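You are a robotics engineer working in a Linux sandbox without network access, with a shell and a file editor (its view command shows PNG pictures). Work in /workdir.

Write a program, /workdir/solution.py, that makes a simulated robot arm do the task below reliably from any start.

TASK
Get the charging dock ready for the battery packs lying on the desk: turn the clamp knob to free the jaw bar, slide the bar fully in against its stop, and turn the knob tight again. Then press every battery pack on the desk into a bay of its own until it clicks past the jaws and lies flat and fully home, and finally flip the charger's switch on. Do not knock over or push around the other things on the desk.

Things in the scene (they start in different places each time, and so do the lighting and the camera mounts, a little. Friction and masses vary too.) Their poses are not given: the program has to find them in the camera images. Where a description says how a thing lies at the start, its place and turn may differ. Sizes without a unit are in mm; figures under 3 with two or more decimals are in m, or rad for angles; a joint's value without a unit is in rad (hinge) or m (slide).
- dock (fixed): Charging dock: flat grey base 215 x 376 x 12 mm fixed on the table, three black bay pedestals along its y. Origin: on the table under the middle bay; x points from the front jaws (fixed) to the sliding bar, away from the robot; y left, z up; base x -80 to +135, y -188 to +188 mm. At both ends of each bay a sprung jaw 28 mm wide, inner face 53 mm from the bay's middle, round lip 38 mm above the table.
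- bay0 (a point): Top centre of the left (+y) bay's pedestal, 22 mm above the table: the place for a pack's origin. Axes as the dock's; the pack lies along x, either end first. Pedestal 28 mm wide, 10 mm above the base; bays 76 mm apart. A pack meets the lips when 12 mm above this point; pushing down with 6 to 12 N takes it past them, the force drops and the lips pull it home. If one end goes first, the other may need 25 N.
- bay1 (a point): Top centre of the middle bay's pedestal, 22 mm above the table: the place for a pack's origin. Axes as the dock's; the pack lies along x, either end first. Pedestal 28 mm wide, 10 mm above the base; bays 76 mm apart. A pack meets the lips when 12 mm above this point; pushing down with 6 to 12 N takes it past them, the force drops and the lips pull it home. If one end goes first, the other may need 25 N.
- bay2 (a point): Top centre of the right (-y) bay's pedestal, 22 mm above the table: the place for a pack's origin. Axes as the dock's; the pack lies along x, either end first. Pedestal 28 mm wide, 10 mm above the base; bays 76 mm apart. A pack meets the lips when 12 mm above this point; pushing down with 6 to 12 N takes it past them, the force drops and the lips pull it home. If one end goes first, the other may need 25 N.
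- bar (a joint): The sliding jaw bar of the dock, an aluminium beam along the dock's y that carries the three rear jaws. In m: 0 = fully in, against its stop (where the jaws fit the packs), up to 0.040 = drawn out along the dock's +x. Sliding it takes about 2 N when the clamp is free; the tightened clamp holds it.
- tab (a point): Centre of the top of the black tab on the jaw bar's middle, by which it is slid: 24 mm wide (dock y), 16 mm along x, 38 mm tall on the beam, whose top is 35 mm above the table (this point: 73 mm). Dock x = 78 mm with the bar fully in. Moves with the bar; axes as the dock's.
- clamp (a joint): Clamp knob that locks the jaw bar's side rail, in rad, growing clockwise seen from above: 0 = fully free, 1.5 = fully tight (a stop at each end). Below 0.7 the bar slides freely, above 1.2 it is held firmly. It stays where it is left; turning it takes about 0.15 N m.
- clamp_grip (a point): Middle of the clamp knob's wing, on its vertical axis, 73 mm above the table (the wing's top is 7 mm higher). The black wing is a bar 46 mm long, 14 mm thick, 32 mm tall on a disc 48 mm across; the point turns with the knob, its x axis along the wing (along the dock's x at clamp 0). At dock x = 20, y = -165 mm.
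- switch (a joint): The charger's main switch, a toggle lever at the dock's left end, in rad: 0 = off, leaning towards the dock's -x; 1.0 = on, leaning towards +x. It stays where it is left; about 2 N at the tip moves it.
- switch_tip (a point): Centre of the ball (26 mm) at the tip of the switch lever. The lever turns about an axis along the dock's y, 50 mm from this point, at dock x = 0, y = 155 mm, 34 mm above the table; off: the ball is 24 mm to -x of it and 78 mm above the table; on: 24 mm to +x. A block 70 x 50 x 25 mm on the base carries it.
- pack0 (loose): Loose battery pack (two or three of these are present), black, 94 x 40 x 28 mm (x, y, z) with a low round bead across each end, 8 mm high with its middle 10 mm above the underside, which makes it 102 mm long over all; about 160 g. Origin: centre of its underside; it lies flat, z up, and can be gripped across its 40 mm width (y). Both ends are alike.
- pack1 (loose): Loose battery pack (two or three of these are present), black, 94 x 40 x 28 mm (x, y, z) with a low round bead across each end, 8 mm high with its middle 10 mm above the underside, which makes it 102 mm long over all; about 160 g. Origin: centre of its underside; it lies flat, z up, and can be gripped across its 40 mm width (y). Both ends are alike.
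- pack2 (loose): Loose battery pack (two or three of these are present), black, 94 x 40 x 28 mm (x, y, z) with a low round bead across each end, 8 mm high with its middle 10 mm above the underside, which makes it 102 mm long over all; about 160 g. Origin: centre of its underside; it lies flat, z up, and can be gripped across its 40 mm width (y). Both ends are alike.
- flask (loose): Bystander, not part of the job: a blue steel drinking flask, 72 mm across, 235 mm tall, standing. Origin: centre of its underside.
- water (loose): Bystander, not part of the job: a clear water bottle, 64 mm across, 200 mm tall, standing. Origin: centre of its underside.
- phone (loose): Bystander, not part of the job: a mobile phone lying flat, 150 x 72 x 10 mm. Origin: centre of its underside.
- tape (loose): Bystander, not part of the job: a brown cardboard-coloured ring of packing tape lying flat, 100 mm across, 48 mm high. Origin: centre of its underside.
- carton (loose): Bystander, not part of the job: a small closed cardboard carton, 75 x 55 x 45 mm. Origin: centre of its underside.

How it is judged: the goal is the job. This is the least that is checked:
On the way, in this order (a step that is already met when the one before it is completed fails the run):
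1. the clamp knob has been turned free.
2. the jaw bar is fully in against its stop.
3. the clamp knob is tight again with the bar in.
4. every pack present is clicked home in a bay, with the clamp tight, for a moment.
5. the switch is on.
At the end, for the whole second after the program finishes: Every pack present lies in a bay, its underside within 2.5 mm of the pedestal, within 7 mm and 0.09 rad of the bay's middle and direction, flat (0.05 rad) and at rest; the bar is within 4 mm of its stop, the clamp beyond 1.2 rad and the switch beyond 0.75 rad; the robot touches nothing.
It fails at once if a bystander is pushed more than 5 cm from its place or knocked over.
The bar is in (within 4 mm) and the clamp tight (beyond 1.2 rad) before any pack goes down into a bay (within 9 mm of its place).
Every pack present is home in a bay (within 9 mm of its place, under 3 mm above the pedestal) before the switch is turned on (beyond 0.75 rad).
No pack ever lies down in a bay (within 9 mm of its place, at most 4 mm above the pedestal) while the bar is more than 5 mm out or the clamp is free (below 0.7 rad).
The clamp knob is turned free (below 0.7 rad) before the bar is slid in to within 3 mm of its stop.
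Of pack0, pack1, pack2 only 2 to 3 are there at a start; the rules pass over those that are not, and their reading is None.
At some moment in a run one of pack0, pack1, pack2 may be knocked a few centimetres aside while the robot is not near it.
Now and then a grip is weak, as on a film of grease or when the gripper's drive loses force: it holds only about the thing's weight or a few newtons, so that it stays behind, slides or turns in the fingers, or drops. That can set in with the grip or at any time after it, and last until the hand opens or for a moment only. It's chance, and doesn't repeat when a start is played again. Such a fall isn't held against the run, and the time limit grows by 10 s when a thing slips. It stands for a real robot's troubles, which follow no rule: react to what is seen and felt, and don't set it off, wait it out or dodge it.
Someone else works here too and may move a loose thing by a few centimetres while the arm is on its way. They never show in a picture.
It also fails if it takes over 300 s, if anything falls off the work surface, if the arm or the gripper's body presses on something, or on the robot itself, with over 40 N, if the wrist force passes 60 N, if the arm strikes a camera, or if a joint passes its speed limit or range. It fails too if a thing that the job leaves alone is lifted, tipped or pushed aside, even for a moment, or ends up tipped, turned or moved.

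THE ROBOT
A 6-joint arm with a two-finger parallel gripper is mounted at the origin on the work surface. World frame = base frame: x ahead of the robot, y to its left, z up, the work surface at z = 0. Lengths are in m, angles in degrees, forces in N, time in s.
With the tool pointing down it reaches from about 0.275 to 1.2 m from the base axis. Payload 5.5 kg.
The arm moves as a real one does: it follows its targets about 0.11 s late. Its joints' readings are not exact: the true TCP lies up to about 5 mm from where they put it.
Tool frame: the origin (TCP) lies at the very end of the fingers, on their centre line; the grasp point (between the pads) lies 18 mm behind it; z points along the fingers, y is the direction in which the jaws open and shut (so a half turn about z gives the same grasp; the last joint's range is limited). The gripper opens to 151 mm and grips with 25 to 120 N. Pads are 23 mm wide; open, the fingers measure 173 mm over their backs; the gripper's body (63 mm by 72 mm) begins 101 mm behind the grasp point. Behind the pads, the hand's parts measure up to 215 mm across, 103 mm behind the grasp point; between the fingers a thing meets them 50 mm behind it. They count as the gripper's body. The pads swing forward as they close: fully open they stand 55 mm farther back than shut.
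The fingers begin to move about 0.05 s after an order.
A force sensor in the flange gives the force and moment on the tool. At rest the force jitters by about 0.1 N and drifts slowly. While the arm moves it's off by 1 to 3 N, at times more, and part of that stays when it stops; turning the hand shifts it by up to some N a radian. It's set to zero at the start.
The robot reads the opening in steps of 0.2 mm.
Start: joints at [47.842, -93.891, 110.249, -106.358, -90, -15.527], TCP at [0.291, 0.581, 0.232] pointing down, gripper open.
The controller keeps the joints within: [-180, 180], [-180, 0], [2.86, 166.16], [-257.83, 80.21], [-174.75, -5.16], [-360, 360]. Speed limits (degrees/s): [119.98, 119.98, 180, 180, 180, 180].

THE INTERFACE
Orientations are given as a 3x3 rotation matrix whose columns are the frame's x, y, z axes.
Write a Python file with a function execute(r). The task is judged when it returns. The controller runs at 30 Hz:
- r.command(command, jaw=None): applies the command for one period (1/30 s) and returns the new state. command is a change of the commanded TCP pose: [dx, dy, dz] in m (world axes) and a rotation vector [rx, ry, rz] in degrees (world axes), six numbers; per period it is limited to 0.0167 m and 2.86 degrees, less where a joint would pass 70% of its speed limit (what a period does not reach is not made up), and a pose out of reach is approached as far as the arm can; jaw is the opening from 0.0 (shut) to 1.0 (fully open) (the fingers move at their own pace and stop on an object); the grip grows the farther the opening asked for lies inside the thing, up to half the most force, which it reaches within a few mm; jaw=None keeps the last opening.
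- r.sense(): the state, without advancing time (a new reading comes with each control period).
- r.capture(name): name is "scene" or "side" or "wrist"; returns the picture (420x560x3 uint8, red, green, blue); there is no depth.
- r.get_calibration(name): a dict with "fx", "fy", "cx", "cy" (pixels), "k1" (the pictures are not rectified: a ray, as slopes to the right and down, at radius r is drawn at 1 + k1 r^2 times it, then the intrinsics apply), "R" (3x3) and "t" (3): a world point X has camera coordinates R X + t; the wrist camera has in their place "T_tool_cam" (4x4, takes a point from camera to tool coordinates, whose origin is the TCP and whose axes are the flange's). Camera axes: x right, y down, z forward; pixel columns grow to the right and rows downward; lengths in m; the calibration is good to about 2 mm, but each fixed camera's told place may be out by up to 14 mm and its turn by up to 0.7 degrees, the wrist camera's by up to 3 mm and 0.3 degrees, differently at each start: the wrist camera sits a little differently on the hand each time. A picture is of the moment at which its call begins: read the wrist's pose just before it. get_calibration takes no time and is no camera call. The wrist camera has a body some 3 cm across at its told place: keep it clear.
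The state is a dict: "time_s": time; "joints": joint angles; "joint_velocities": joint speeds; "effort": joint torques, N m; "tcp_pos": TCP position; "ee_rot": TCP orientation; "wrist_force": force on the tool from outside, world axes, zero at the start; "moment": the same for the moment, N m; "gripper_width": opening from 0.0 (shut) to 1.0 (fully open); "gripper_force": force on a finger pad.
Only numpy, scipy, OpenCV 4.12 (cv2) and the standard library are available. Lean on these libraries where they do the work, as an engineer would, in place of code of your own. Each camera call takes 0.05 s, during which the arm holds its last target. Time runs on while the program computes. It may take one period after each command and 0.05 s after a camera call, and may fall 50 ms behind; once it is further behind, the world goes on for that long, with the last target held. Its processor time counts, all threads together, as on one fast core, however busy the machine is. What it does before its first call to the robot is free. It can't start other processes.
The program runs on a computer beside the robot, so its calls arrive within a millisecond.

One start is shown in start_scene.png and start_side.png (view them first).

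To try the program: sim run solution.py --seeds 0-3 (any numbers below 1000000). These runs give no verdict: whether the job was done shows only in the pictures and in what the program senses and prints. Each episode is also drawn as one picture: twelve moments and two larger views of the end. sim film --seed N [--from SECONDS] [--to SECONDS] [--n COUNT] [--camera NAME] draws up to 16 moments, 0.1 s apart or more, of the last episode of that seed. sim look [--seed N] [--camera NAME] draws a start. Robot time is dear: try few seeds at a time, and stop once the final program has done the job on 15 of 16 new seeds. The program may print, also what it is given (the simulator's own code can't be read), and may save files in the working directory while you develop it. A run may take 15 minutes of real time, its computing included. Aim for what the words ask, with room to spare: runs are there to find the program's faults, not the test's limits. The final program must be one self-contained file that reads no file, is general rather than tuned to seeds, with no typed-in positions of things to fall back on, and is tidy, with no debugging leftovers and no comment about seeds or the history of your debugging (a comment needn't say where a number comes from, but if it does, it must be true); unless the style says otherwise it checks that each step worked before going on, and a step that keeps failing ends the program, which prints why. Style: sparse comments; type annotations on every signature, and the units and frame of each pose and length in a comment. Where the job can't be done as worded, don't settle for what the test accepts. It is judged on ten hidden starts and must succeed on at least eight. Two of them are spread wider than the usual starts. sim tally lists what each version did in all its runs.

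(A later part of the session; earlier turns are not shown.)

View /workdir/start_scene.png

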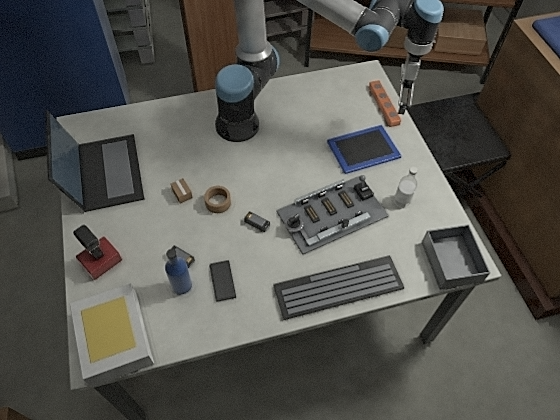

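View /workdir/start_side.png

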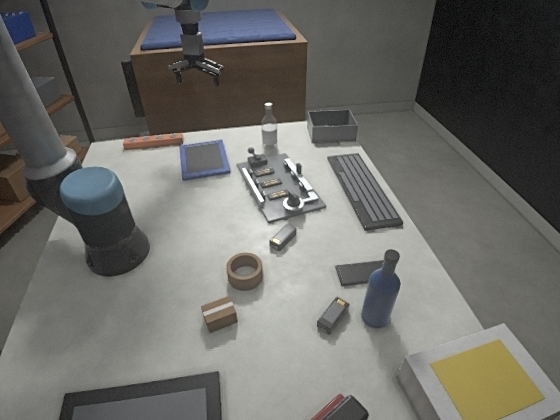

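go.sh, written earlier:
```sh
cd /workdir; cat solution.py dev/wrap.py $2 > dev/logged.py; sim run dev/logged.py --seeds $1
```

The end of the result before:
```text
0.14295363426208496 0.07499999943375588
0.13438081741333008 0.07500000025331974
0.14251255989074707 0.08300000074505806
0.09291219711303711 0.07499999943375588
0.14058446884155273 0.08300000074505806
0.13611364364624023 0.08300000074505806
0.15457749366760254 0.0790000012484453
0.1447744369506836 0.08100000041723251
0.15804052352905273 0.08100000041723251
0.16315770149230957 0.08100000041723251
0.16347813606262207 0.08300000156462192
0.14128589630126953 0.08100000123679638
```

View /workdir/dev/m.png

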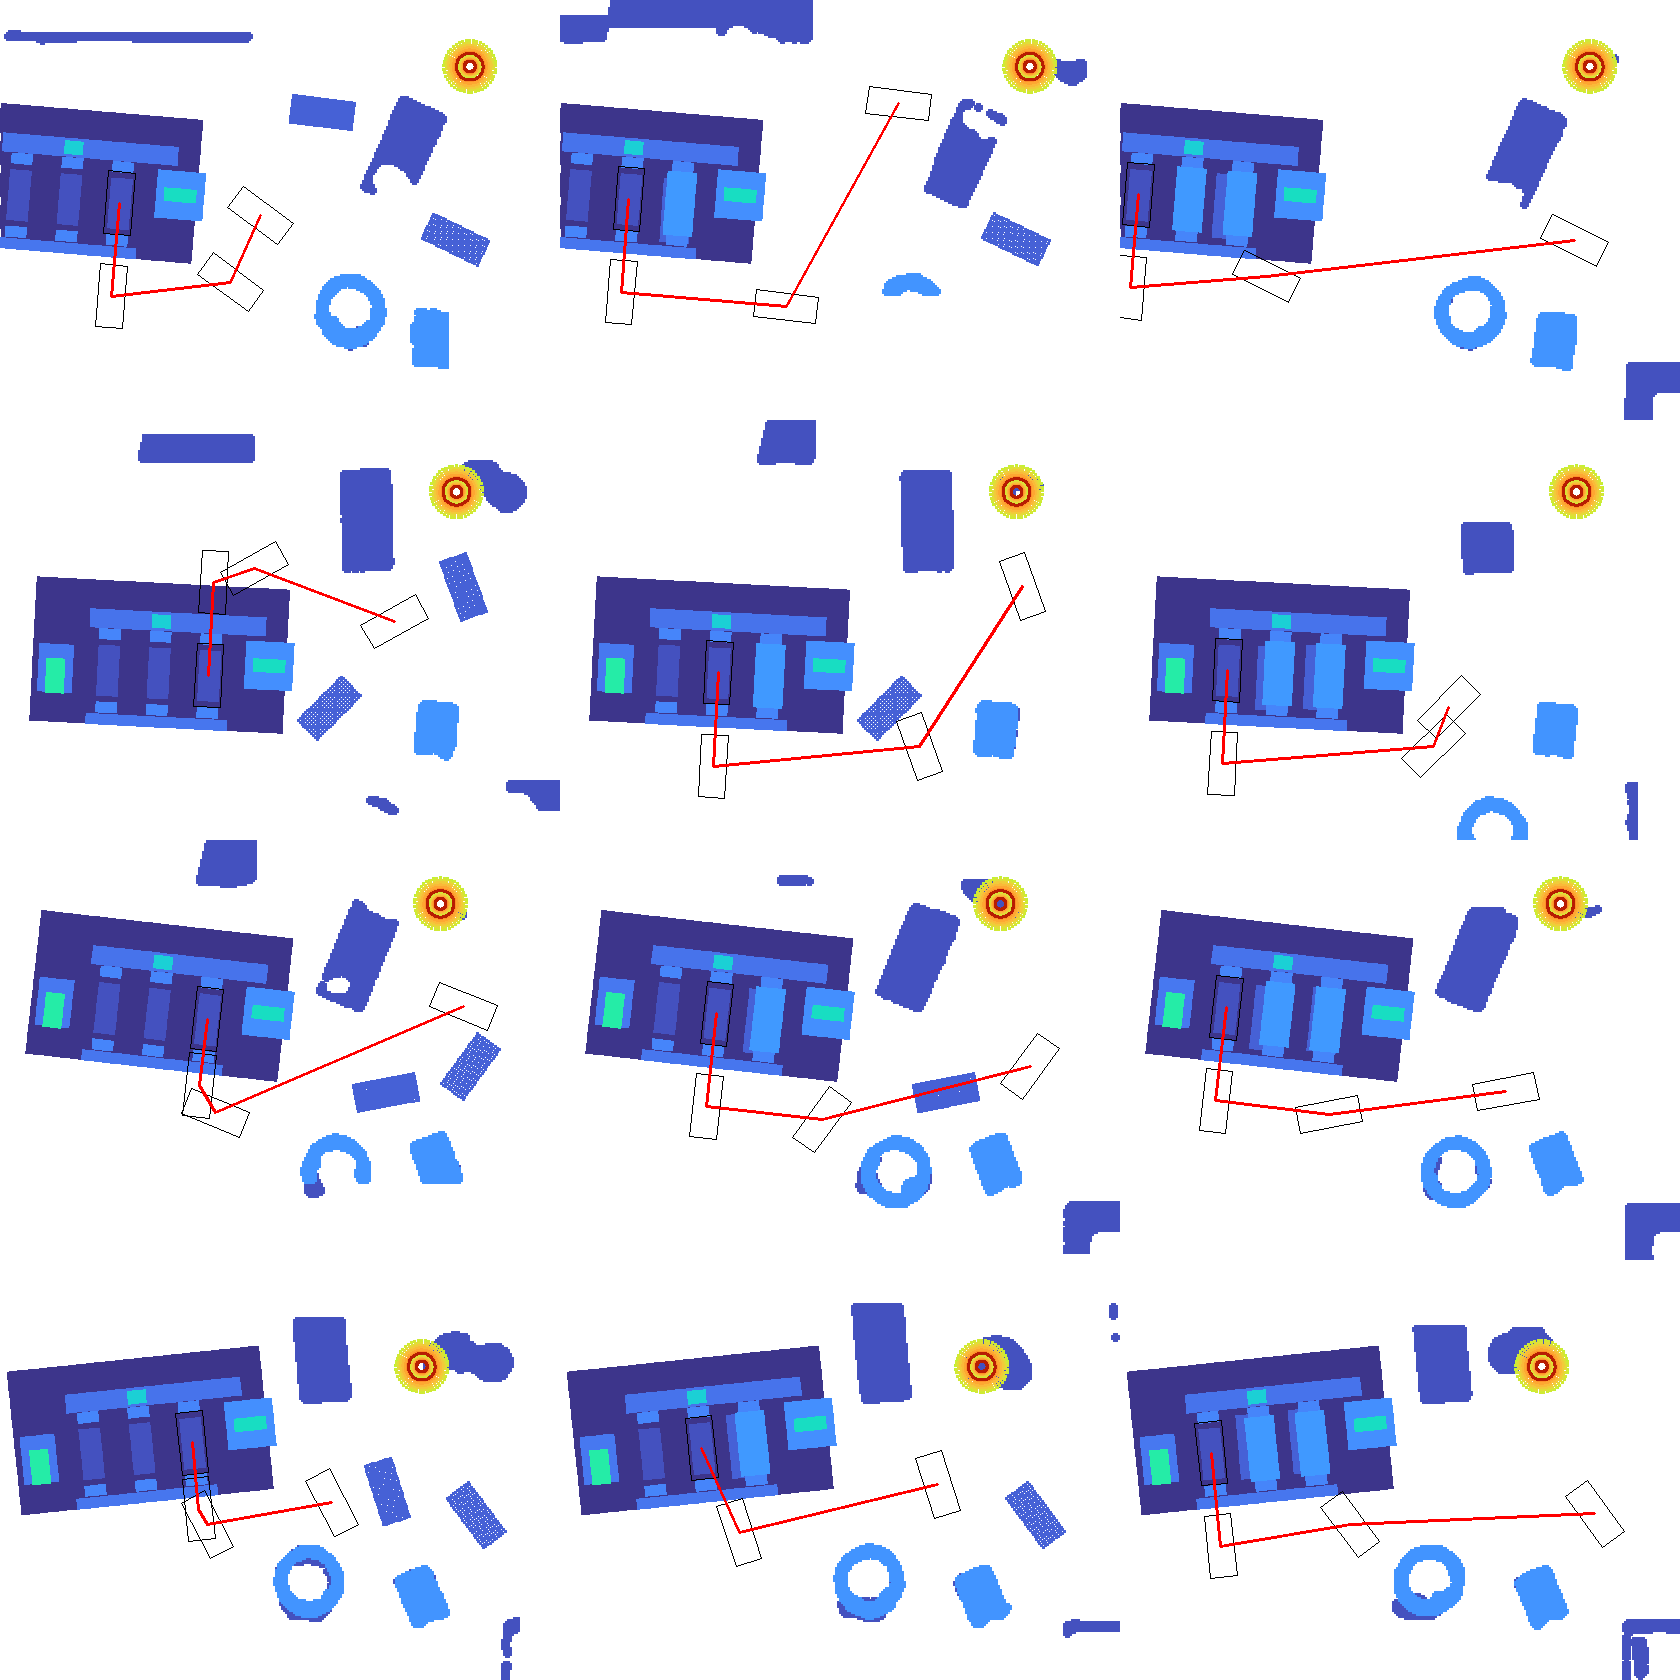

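```bash
cd /workdir; time sh dev/go.sh 9-12 dev/drop.py
```

```bash
cd /workdir; sed -n '/^# -* arm/,$p' solution.py | head -330
```

```text
seed 9: ran (130.22 s, 6.92 s of it while the program computed)
  peaks (forces smoothed over 0.04 s; joint_speed as a share of its limit): {'wrist_N': 24.73, 'joint_speed': 0.45}; upsets: ['pack2 knocked at 43.2 s', 'pack0 was moved 22 mm at 55.4 s']
  printed:
    56 s, trying to put a pack in its bay: the pack has moved
    DROP 71.7 [129.4, -76.0, 82.3, -0.0, 0.0, -180.0]
    73 s, trying to put a pack in its bay: the pack slipped out of the fingers
    DROP 108.4 [-35.4, -116.6, 120.3, 40.3, -0.0, -180.0]
    110 s, trying to put a pack in its bay: the pack slipped out of the fingers
    114 s, trying to put a pack in its bay: the pack that left the hand does not lie label up near by
    117 s, trying to put a pack in its bay: the pack that left the hand does not lie label up near by
    121 s, trying to put a pack in its bay: the pack that left the hand does not lie label up near by
    124 s, trying to put a pack in its bay: the pack that left the hand does not lie label up near by
    128 s, trying to put a pack in its bay: the pack that left the hand does not lie label up near by
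    Stopped: could not put a pack in its bay: the pack that left the hand does not lie label up near by.
    log 13208
seed 10: ran (147.97 s, 6.04 s of it while the program computed)
  peaks (forces smoothed over 0.04 s; joint_speed as a share of its limit): {'wrist_N': 21.36, 'joint_speed': 0.69}; upsets: ['pack1 knocked at 21.5 s']
  printed:
    DROP 61.0 [28.4, -76.0, 82.4, 0.0, 0.0, 180.0]
    63 s, trying to put a pack in its bay: the pack slipped out of the fingers
    DROP 89.3 [-28.6, -1.1, 86.5, 0.2, 0.0, 180.0]
    92 s, trying to put a pack in its bay: the pack slipped out of the fingers
    Done: 3 packs are home and the charger is on.
    log 17080
seed 11: ran (126.48 s, 6.72 s of it while the program computed)
  peaks (forces smoothed over 0.04 s; joint_speed as a share of its limit): {'wrist_N': 20.83, 'joint_speed': 0.69}; upsets: ['pack2 knocked at 25.6 s']
  printed:
    DROP 64.0 [79.2, -76.1, 82.5, 180.0, -0.0, 180.0]
    66 s, trying to put a pack in its bay: the pack slipped out of the fingers
    DROP 104.2 [-104.5, -2.4, 82.5, 0.6, 0.0, -180.0]
    105 s, trying to put a pack in its bay: the pack slipped out of the fingers
    110 s, trying to put a pack in its bay: the pack that left the hand does not lie label up near by
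    114 s, trying to put a pack in its bay: the pack that left the hand does not lie label up near by
    117 s, trying to put a pack in its bay: the pack that left the hand does not lie label up near by
    121 s, trying to put a pack in its bay: the pack that left the hand does not lie label up near by
    124 s, trying to put a pack in its bay: the pack that left the hand does not lie label up near by
    Stopped: could not put a pack in its bay: the pack that left the hand does not lie label up near by.
    log 45294
seed 12: ran (189.15 s, 8.22 s of it while the program computed)
  peaks (forces smoothed over 0.04 s; joint_speed as a share of its limit): {'wrist_N': 22.95, 'joint_speed': 0.55}; upsets: ['pack0 knocked at 16.7 s']
  printed:
    DROP 63.2 [96.5, -76.1, 82.4, -0.0, 0.0, 180.0]
    64 s, trying to put a pack in its bay: the pack slipped out of the fingers
    75 s, trying to put a pack in its bay: the pack is not firmly gripped
    DROP 114.3 [-135.6, -78.0, 88.3, 37.6, 0.0, -180.0]
    115 s, trying to put a pack in its bay: the pack slipped out of the fingers
    126 s, trying to put a pack in its bay: the pack is not firmly gripped
    138 s, trying to put a pack in its bay: the pack is not firmly gripped
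    Done: 2 packs are home and the charger is on.
    log 12116
seed 9 drawn, picture: /workdir/pics/film_30_9.png
seed 10 drawn, picture: /workdir/pics/film_30_10.png
seed 11 drawn, picture: /workdir/pics/film_30_11.png
seed 12 drawn, picture: /workdir/pics/film_30_12.png
4 run

real	5m46.008s
user	0m0.055s
sys	0m0.021s
```

```text
# ---------------------------------------------------------------- arm

class Arm:
    def __init__(self, robot: Any) -> None:
        self.robot = robot
        self.state = robot.sense()
        self.lens = robot.get_calibration("wrist")
        self.mount = np.array(self.lens["T_tool_cam"])  # camera pose in the tool frame, m
        self.lean = np.zeros(2)  # rad: the hand's true pitch and roll less those read, in the first link's frame
        self.rise = 0.0  # m: the TCP's true world z less that read
        self.sensor_bias = np.zeros(3)  # N, tool frame
        self.tare = np.zeros(4)  # as load()
        self.target = self.tcp()  # commanded TCP pose, world, m
        self.jaw = 1.0

    def tcp(self, state: dict[str, Any] | None = None) -> Array:
        # TCP pose, world, m.
        state = state or self.state
        out = pose(*state["tcp_pos"])
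        out[:3, :3] = state["ee_rot"]
        out[2, 3] += self.rise
        return out

    def camera(self, state: dict[str, Any], mount: Array, lean: Array) -> Array:
        # Wrist camera pose, world, m; mount and lean as the attributes of those names.
        link = pose(yaw=np.radians(state["joints"][0]))
        hand = self.tcp(state)
        hand[:3, :3] = (link @ pose(pitch=lean[0], roll=lean[1]) @ link.T @ hand)[:3, :3]
        return hand @ mount

    def opening(self) -> float:
        # m, along tool y.
        return self.state["gripper_width"] * FULL_OPENING

    def load(self) -> Array:
        # Force (N) and the moment about z (N m), world axes.
        force = self.state["wrist_force"] - np.array(self.state["ee_rot"]) @ self.sensor_bias
        return np.append(force, self.state["moment"][2]) - self.tare

    def look(self, name: str = "wrist") -> View:
        self.state = self.robot.sense()
        image = self.robot.capture(name).astype(np.float32)
        clear = np.ones(image.shape[:2], np.float32)
        if name == "wrist":
            camera = self.camera(self.state, self.mount, self.lean)
            clear[244:, :170] = clear[244:, 436:] = clear[298:] = 0.0
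        else:
            camera = self.fixed_camera(name)
        grey = cv2.GaussianBlur(cv2.cvtColor(image, cv2.COLOR_RGB2GRAY), (0, 0), 0.6)
        return View(image, grey, self.robot.get_calibration(name), camera, clear)

    def fixed_camera(self, name: str) -> Array:
        # Camera pose, world, m.
        lens = self.robot.get_calibration(name)
        to_camera = pose(*lens["t"])
        to_camera[:3, :3] = lens["R"]
        return np.linalg.inv(to_camera)

    def step(self, target: Array) -> None:
        # target: TCP pose for this period, world, m.
        turn = Rotation.from_matrix(target[:3, :3] @ self.target[:3, :3].T).as_rotvec(degrees=True)
        self.state = self.robot.command([*(target[:3, 3] - self.target[:3, 3]), *turn], self.jaw)
        self.target = target

    def wait(self, seconds: float) -> None:
        for _ in range(round(seconds * RATE)):
            self.step(self.target)

    def line(self, goal: Array) -> tuple[Array, Array]:
        # Start and change of x, y, z (m), yaw, pitch, roll (rad) from the target to the goal pose; world.
        ends = [np.append(f[:3, 3], Rotation.from_matrix(f[:3, :3]).as_euler("ZYX")) for f in (self.target, goal)]
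        change = ends[1] - ends[0]
        change[3:] = (change[3:] + np.pi) % (2 * np.pi) - np.pi
        wound = np.radians(self.state["joints"][0] - self.state["joints"][5]) + change[3]
        if abs(wound) > 1.6 * np.pi:
            change[3] -= 2 * np.pi * np.sign(wound)
        return ends[0], change

    def move(self, goal: Array, speed: float = 0.24, limit: float = 20.0, settle: float = 0.3,
             watch: Callable[[], None] | None = None) -> None:
        # goal: TCP pose, world, m; speed: mean, m/s; limit: N, beyond which the hand has met something.
        start, change = self.line(goal)
        length = np.linalg.norm(change[:3])
        seconds = max(length / speed, np.abs(change[3:]).sum() / 0.85, np.sqrt(length / 0.3), 0.1)
        least, trail = np.inf, [self.target]
        for phase in np.linspace(0.0, np.pi, int(seconds * RATE) + 2)[1:]:
            self.step(pose(*(start + change * (1 - np.cos(phase)) / 2)))
            force = np.linalg.norm(self.load()[:3])
            least = min(least, force)
            if force > least + limit:
                self.step(trail[-8:][0])
                self.wait(0.4)
                self.target = self.tcp()
                raise Setback("the hand met something on its way")
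            trail.append(self.target)
            if watch:
                watch()
        self.wait(settle)
        if settle > 0.15 and (goal[2, 3] > HOVER_Z - 0.001 or np.linalg.norm(self.load()[:3]) < 6.0):
            self.tare += self.load()
            if np.abs(self.tcp() - self.target).max() > 0.003:
                self.catch_up(goal)

    def catch_up(self, goal: Array) -> None:
        # Makes up what the controller's limits took off a move to the goal (TCP pose, world, m).
        self.wait(0.3)
        self.target = self.tcp()
        self.move(goal, speed=0.1, settle=0.0)
        self.wait(0.3)

    def give(self) -> Array:
        # One period's shift (world, m) that eases the force on the hand.
        force = self.load()[:3]
        return np.clip(1.0e-5 * (force - np.clip(force, -2.0, 2.0)), -2e-4, 2e-4)

    def feel(self, goal: Array, speed: float, met: Callable[[Array], bool], yielding: bool = False) -> Array | None:
        # Creeps to the goal (TCP pose, world, m) until met(load); returns the TCP pose at that moment.
        # speed: m/s, a radian counting as 0.05 m. A yielding hand gives way to horizontal forces.
        start, change = self.line(goal)
        seconds = max(np.linalg.norm(change[:3]), 0.05 * np.abs(change[3:]).max()) / speed
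        trail = [self.target]
        for share in [*np.linspace(0.0, 1.0, int(seconds * RATE) + 2), 1.0, 1.0, 1.0]:
            self.step(pose(*(start + change * share)))
            load = self.load()
            if met(load) or np.linalg.norm(load[:3]) > JAM_FORCE:
                contact = self.tcp()
                self.step(trail[-4:][0])
                self.wait(0.15)
                if not met(load):
                    raise Setback("the hand jammed")
                return contact
            trail.append(self.target)
            if yielding:
                start[:2] += self.give()[:2]
        return None

    def open_to(self, opening: float) -> None:
        # opening: m, along tool y. Returns when the fingers are at rest.
        self.jaw = opening / FULL_OPENING
        self.wait(0.1)
        for _ in range(25):
            before = self.opening()
            self.wait(0.1)
            if abs(self.opening() - before) < 0.0003:
                return

    def grip(self, width: float) -> bool:
        # Closes gradually on a thing of this width (m, along tool y); tells whether it is firmly held.
        self.open_to(width + 0.003)
        for opening in np.maximum(width + 0.003 - 0.0006 * np.arange(24), width - 0.009):
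            self.jaw = opening / FULL_OPENING
            self.step(pose(*self.give()) @ self.target)
        return abs(self.opening() - width) < 0.007 and self.state["gripper_force"] > FIRM_GRIP

    def climb(self, z: float) -> None:
        # Straight up to at least world z, m.
        if self.target[2, 3] < z - 1e-4:
            self.move(at_height(self.target, z), limit=35.0, settle=0.0)


# ---------------------------------------------------------------- job

class Job:
    def __init__(self, robot: Any) -> None:
        self.arm = Arm(robot)
        self.dock = np.eye(4)  # world, m; set by find_dock
        self.flask = np.eye(4)  # world, m; set by find_flask
        self.overview = [self.arm.look(name) for name in FIXED]
        self.seated: set[int] = set()  # bays that hold a pack
        self.leads: list[Array] = []  # where loose packs were last seen; world, m
        self.false_leads: list[Array] = []  # where a closer look showed no pack; world, m
        self.let_go = False  # the first lead is where a pack left the hand
        self.pack_count = 2
        self.retry = 0  # earlier tries of the step in hand

    def run(self) -> None:
        self.insist("find the dock", self.find_dock)
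        self.insist("measure the dock", self.measure_dock)
        self.insist("make the dock ready", self.prepare_dock)
        self.insist("find the flask", lambda: self.find_flask(spot_flask(self.overview)))
        self.insist("fill the bays", self.fill_bays)
        self.insist("switch the charger on", self.switch_on)

    def insist(self, what: str, action: Callable[[], None]) -> None:
        reason = None
        for retry in range(TRIES):
            self.retry = retry
            if self.arm.state["time_s"] > LAST_START:
                raise Failure(f"no time left to {what}")
            try:
                return action()
            except Setback as setback:
                reason = setback
                print(f"{self.arm.state['time_s']:.0f} s, trying to {what}: {reason}")
        raise Failure(f"could not {what}: {reason}")

    def over_dock(self, x: float, y: float, z: float, yaw: float = 0.0) -> Array:
        # World TCP pose for a place (m) and heading (rad) in the dock's frame.
        return self.dock @ tool_down(x, y, z, yaw)

    def view_from_above(self, x: float, y: float, z: float) -> View:
        # The wrist picture with the TCP near this place (world, m), kept off the base and the fixed cameras.
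        place = np.array([x, y])
        for centre, radius in [(np.zeros(2), 0.36)] + [(self.arm.fixed_camera(n)[:2, 3], 0.33) for n in FIXED]:
            place = centre + (place - centre) * max(1.0, radius / np.linalg.norm(place - centre))
        self.arm.climb(TRAVEL_Z - 0.04)
        self.arm.jaw = 1.0
        self.arm.move(tool_down(*place, z))
        if self.arm.opening() < FULL_OPENING - 0.002:
            self.arm.open_to(FULL_OPENING)
        return self.arm.look()

    # ------------------------------------------------------------ dock

    def find_dock(self) -> None:
        hints = [hint for view in self.overview for hint in spot_dock(view)[:2]]
        for _, rough in sorted(hints, key=lambda hint: -hint[0]):
            view = self.view_from_above(rough[0, 3] + 0.03, rough[1, 3], TRAVEL_Z)
            for _, guess in spot_dock(view)[:2]:
                guess, _ = DOCK_MARKING.best([view], nearby(guess, y=np.arange(-0.008, 0.009, 0.002),
                                                            yaw=np.arange(-0.21, 0.22, 0.03)))
                guess, _ = DOCK_MARKING.best([view], nearby(guess, x=np.arange(-0.024, 0.025, 0.002)))
                self.dock, score = DOCK_MARKING.fit([view], guess, PLANAR)
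                if score > 0.78:
                    return
        raise Setback("no row of three bays in sight")

    def measure_dock(self) -> None:
        # A touch on a pedestal gives the height; pictures from several headings then give the
        # dock's pose together with the errors of the camera's mount and of the hand's lean.
        arm = self.arm
        arm.climb(TRAVEL_Z)
        arm.wait(0.2)
        shots = [(arm.look(), arm.state)]
        arm.jaw = 0.0
        arm.move(self.over_dock(0.0, 0.0, HOVER_Z), settle=0.2)
        arm.move(self.over_dock(0.0, 0.0, BAY_Z + 0.010))
        touch = arm.feel(self.over_dock(0.0, 0.0, BAY_Z - 0.010), 0.005, lambda load: load[2] > 4.0)
        arm.climb(HOVER_Z)
        if touch is None:
            raise Setback("the pedestal was not felt")
        arm.rise += BAY_Z - touch[2, 3]
        arm.target = pose(z=BAY_Z - touch[2, 3]) @ arm.target
        arm.jaw = 1.0
        for x, y, yaw in ((0.0, -0.02, 1.1), (0.0, 0.0, 0.0), (0.0, 0.03, -1.5)):
            arm.move(self.over_dock(x, y, HOVER_Z + 0.02, yaw))
            shots.append((arm.look(), arm.state))

        def unpack(values: Array) -> tuple[Array, Array, Array]:
            # Dock pose (world, m), camera mount (tool frame, m) and lean (rad).
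            return (self.dock @ pose(*0.001 * values[:2], yaw=0.01 * values[2]),
                    arm.mount @ pose(*0.001 * values[3:6], *0.003 * values[6:9]), arm.lean + 0.003 * values[9:])

        def misfit(values: Array) -> Array:
            dock, mount, lean = unpack(values)
            return np.concatenate([0.01 * values[3:]] + [
                DOCK_MARKING.misfit(replace(view, camera=arm.camera(state, mount, lean)), dock) for view, state in shots])

        # Each picture's own fit brings the joint fit within the thin strips' reach.
        alone = []
        for view, state in shots:
            view.camera = arm.camera(state, arm.mount, arm.lean)
            guess, _ = DOCK_MARKING.best([view], nearby(self.dock, y=np.arange(-0.009, 0.0091, 0.0015)))
            guess, _ = DOCK_MARKING.fit([view], guess, (*PLANAR, "z"))
            alone.append(view.pixels(apply(guess, DOCK_MARKING.points[::199])))

        def pixel_misfit(values: Array) -> Array:
            dock, mount, lean = unpack(values)
            return np.concatenate([0.3 * values[3:]] + [
                (replace(view, camera=arm.camera(state, mount, lean)).pixels(apply(dock, DOCK_MARKING.points[::199]))
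                 - seen).ravel() for (view, state), seen in zip(shots, alone)])

        rough = solve(pixel_misfit, 11)
        dock, mount, lean = unpack(rough + solve(lambda values: misfit(rough + values), 11))
        scores = [DOCK_MARKING.best([replace(v, camera=arm.camera(s, mount, lean))], [dock])[1] for v, s in shots]
        if min(scores) < 0.6:
            raise Setback("the pictures of the bays do not agree")
        self.dock, arm.mount, arm.lean = dock, mount, lean
        turning = np.vstack([np.hstack([np.array(state["ee_rot"])[:2, :2], np.eye(2)]) for _, state in shots])
        forces = np.concatenate([state["wrist_force"][:2] for _, state in shots])
        arm.sensor_bias[:2] = np.linalg.lstsq(turning, forces, rcond=None)[0][:2]
        arm.tare += arm.load()

    def prepare_dock(self) -> None:
        self.insist("free the clamp", lambda: self.turn_clamp(CLAMP_FREE))
        self.insist("slide the bar in", self.slide_bar)
        self.insist("tighten the clamp", lambda: self.turn_clamp(CLAMP_TIGHT))
        self.slide_bar()

    def clamp_angle(self) -> float:
        # rad, clockwise from the dock's x, read from the white mark on the wing.
        view = self.arm.look()
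        knob = self.dock @ pose(KNOB_X, KNOB_Y, KNOB_TOP)
        guess, _ = KNOB_MARKING.best([view], nearby(knob, yaw=np.radians(np.arange(0, 360, 3))))
        wing, score = KNOB_MARKING.fit([view], guess, PLANAR)
        if score < 0.5 or apart(wing, knob) > 0.004:
            raise Setback("the knob's wing was not seen")
        return (0.8 - yaw_of(relative(knob, wing))) % np.pi - 0.8

    def turn_clamp(self, goal: float) -> None:
        # goal: rad, clockwise from the dock's x.
        arm = self.arm

        def at_knob(z: float, angle: float) -> Array:
            # World TCP pose at height z (m) with the pads along the wing at this angle (rad).
            return self.over_dock(KNOB_X, KNOB_Y, z, -angle)

        arm.climb(HOVER_Z)
        arm.jaw = 0.040 / FULL_OPENING
        arm.move(at_knob(HOVER_Z, CLAMP_TIGHT + CLAMP_FREE - goal) @ pose(x=-0.012 * self.retry))
        angle = self.clamp_angle()
        if self.retry and abs(angle - goal) < 0.1:
            return
        arm.move(at_knob(HOVER_Z - 0.02, angle), settle=0.1)
        try:
            arm.move(at_knob(0.058, angle), speed=0.05, limit=10.0, settle=0.2)
            if not arm.grip(WING_THICKNESS):
                raise Setback("the knob's wing is not firmly gripped")
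            brisk = goal - np.clip(goal - angle, -0.08, 0.08)
            for turn, speed in ((brisk - angle, 0.03), (goal - brisk, 0.006)):
                if arm.feel(arm.target @ pose(yaw=turn), speed, lambda load: abs(load[3]) > 0.5, True) is not None:
                    break
        finally:
            arm.open_to(0.040)
            arm.move(at_height(arm.target, HOVER_Z))
        angle = self.clamp_angle()
        if abs(angle - goal) > 0.1:
            raise Setback(f"the knob stands at {angle:.2f} rad")

    def slide_bar(self) -> None:
```

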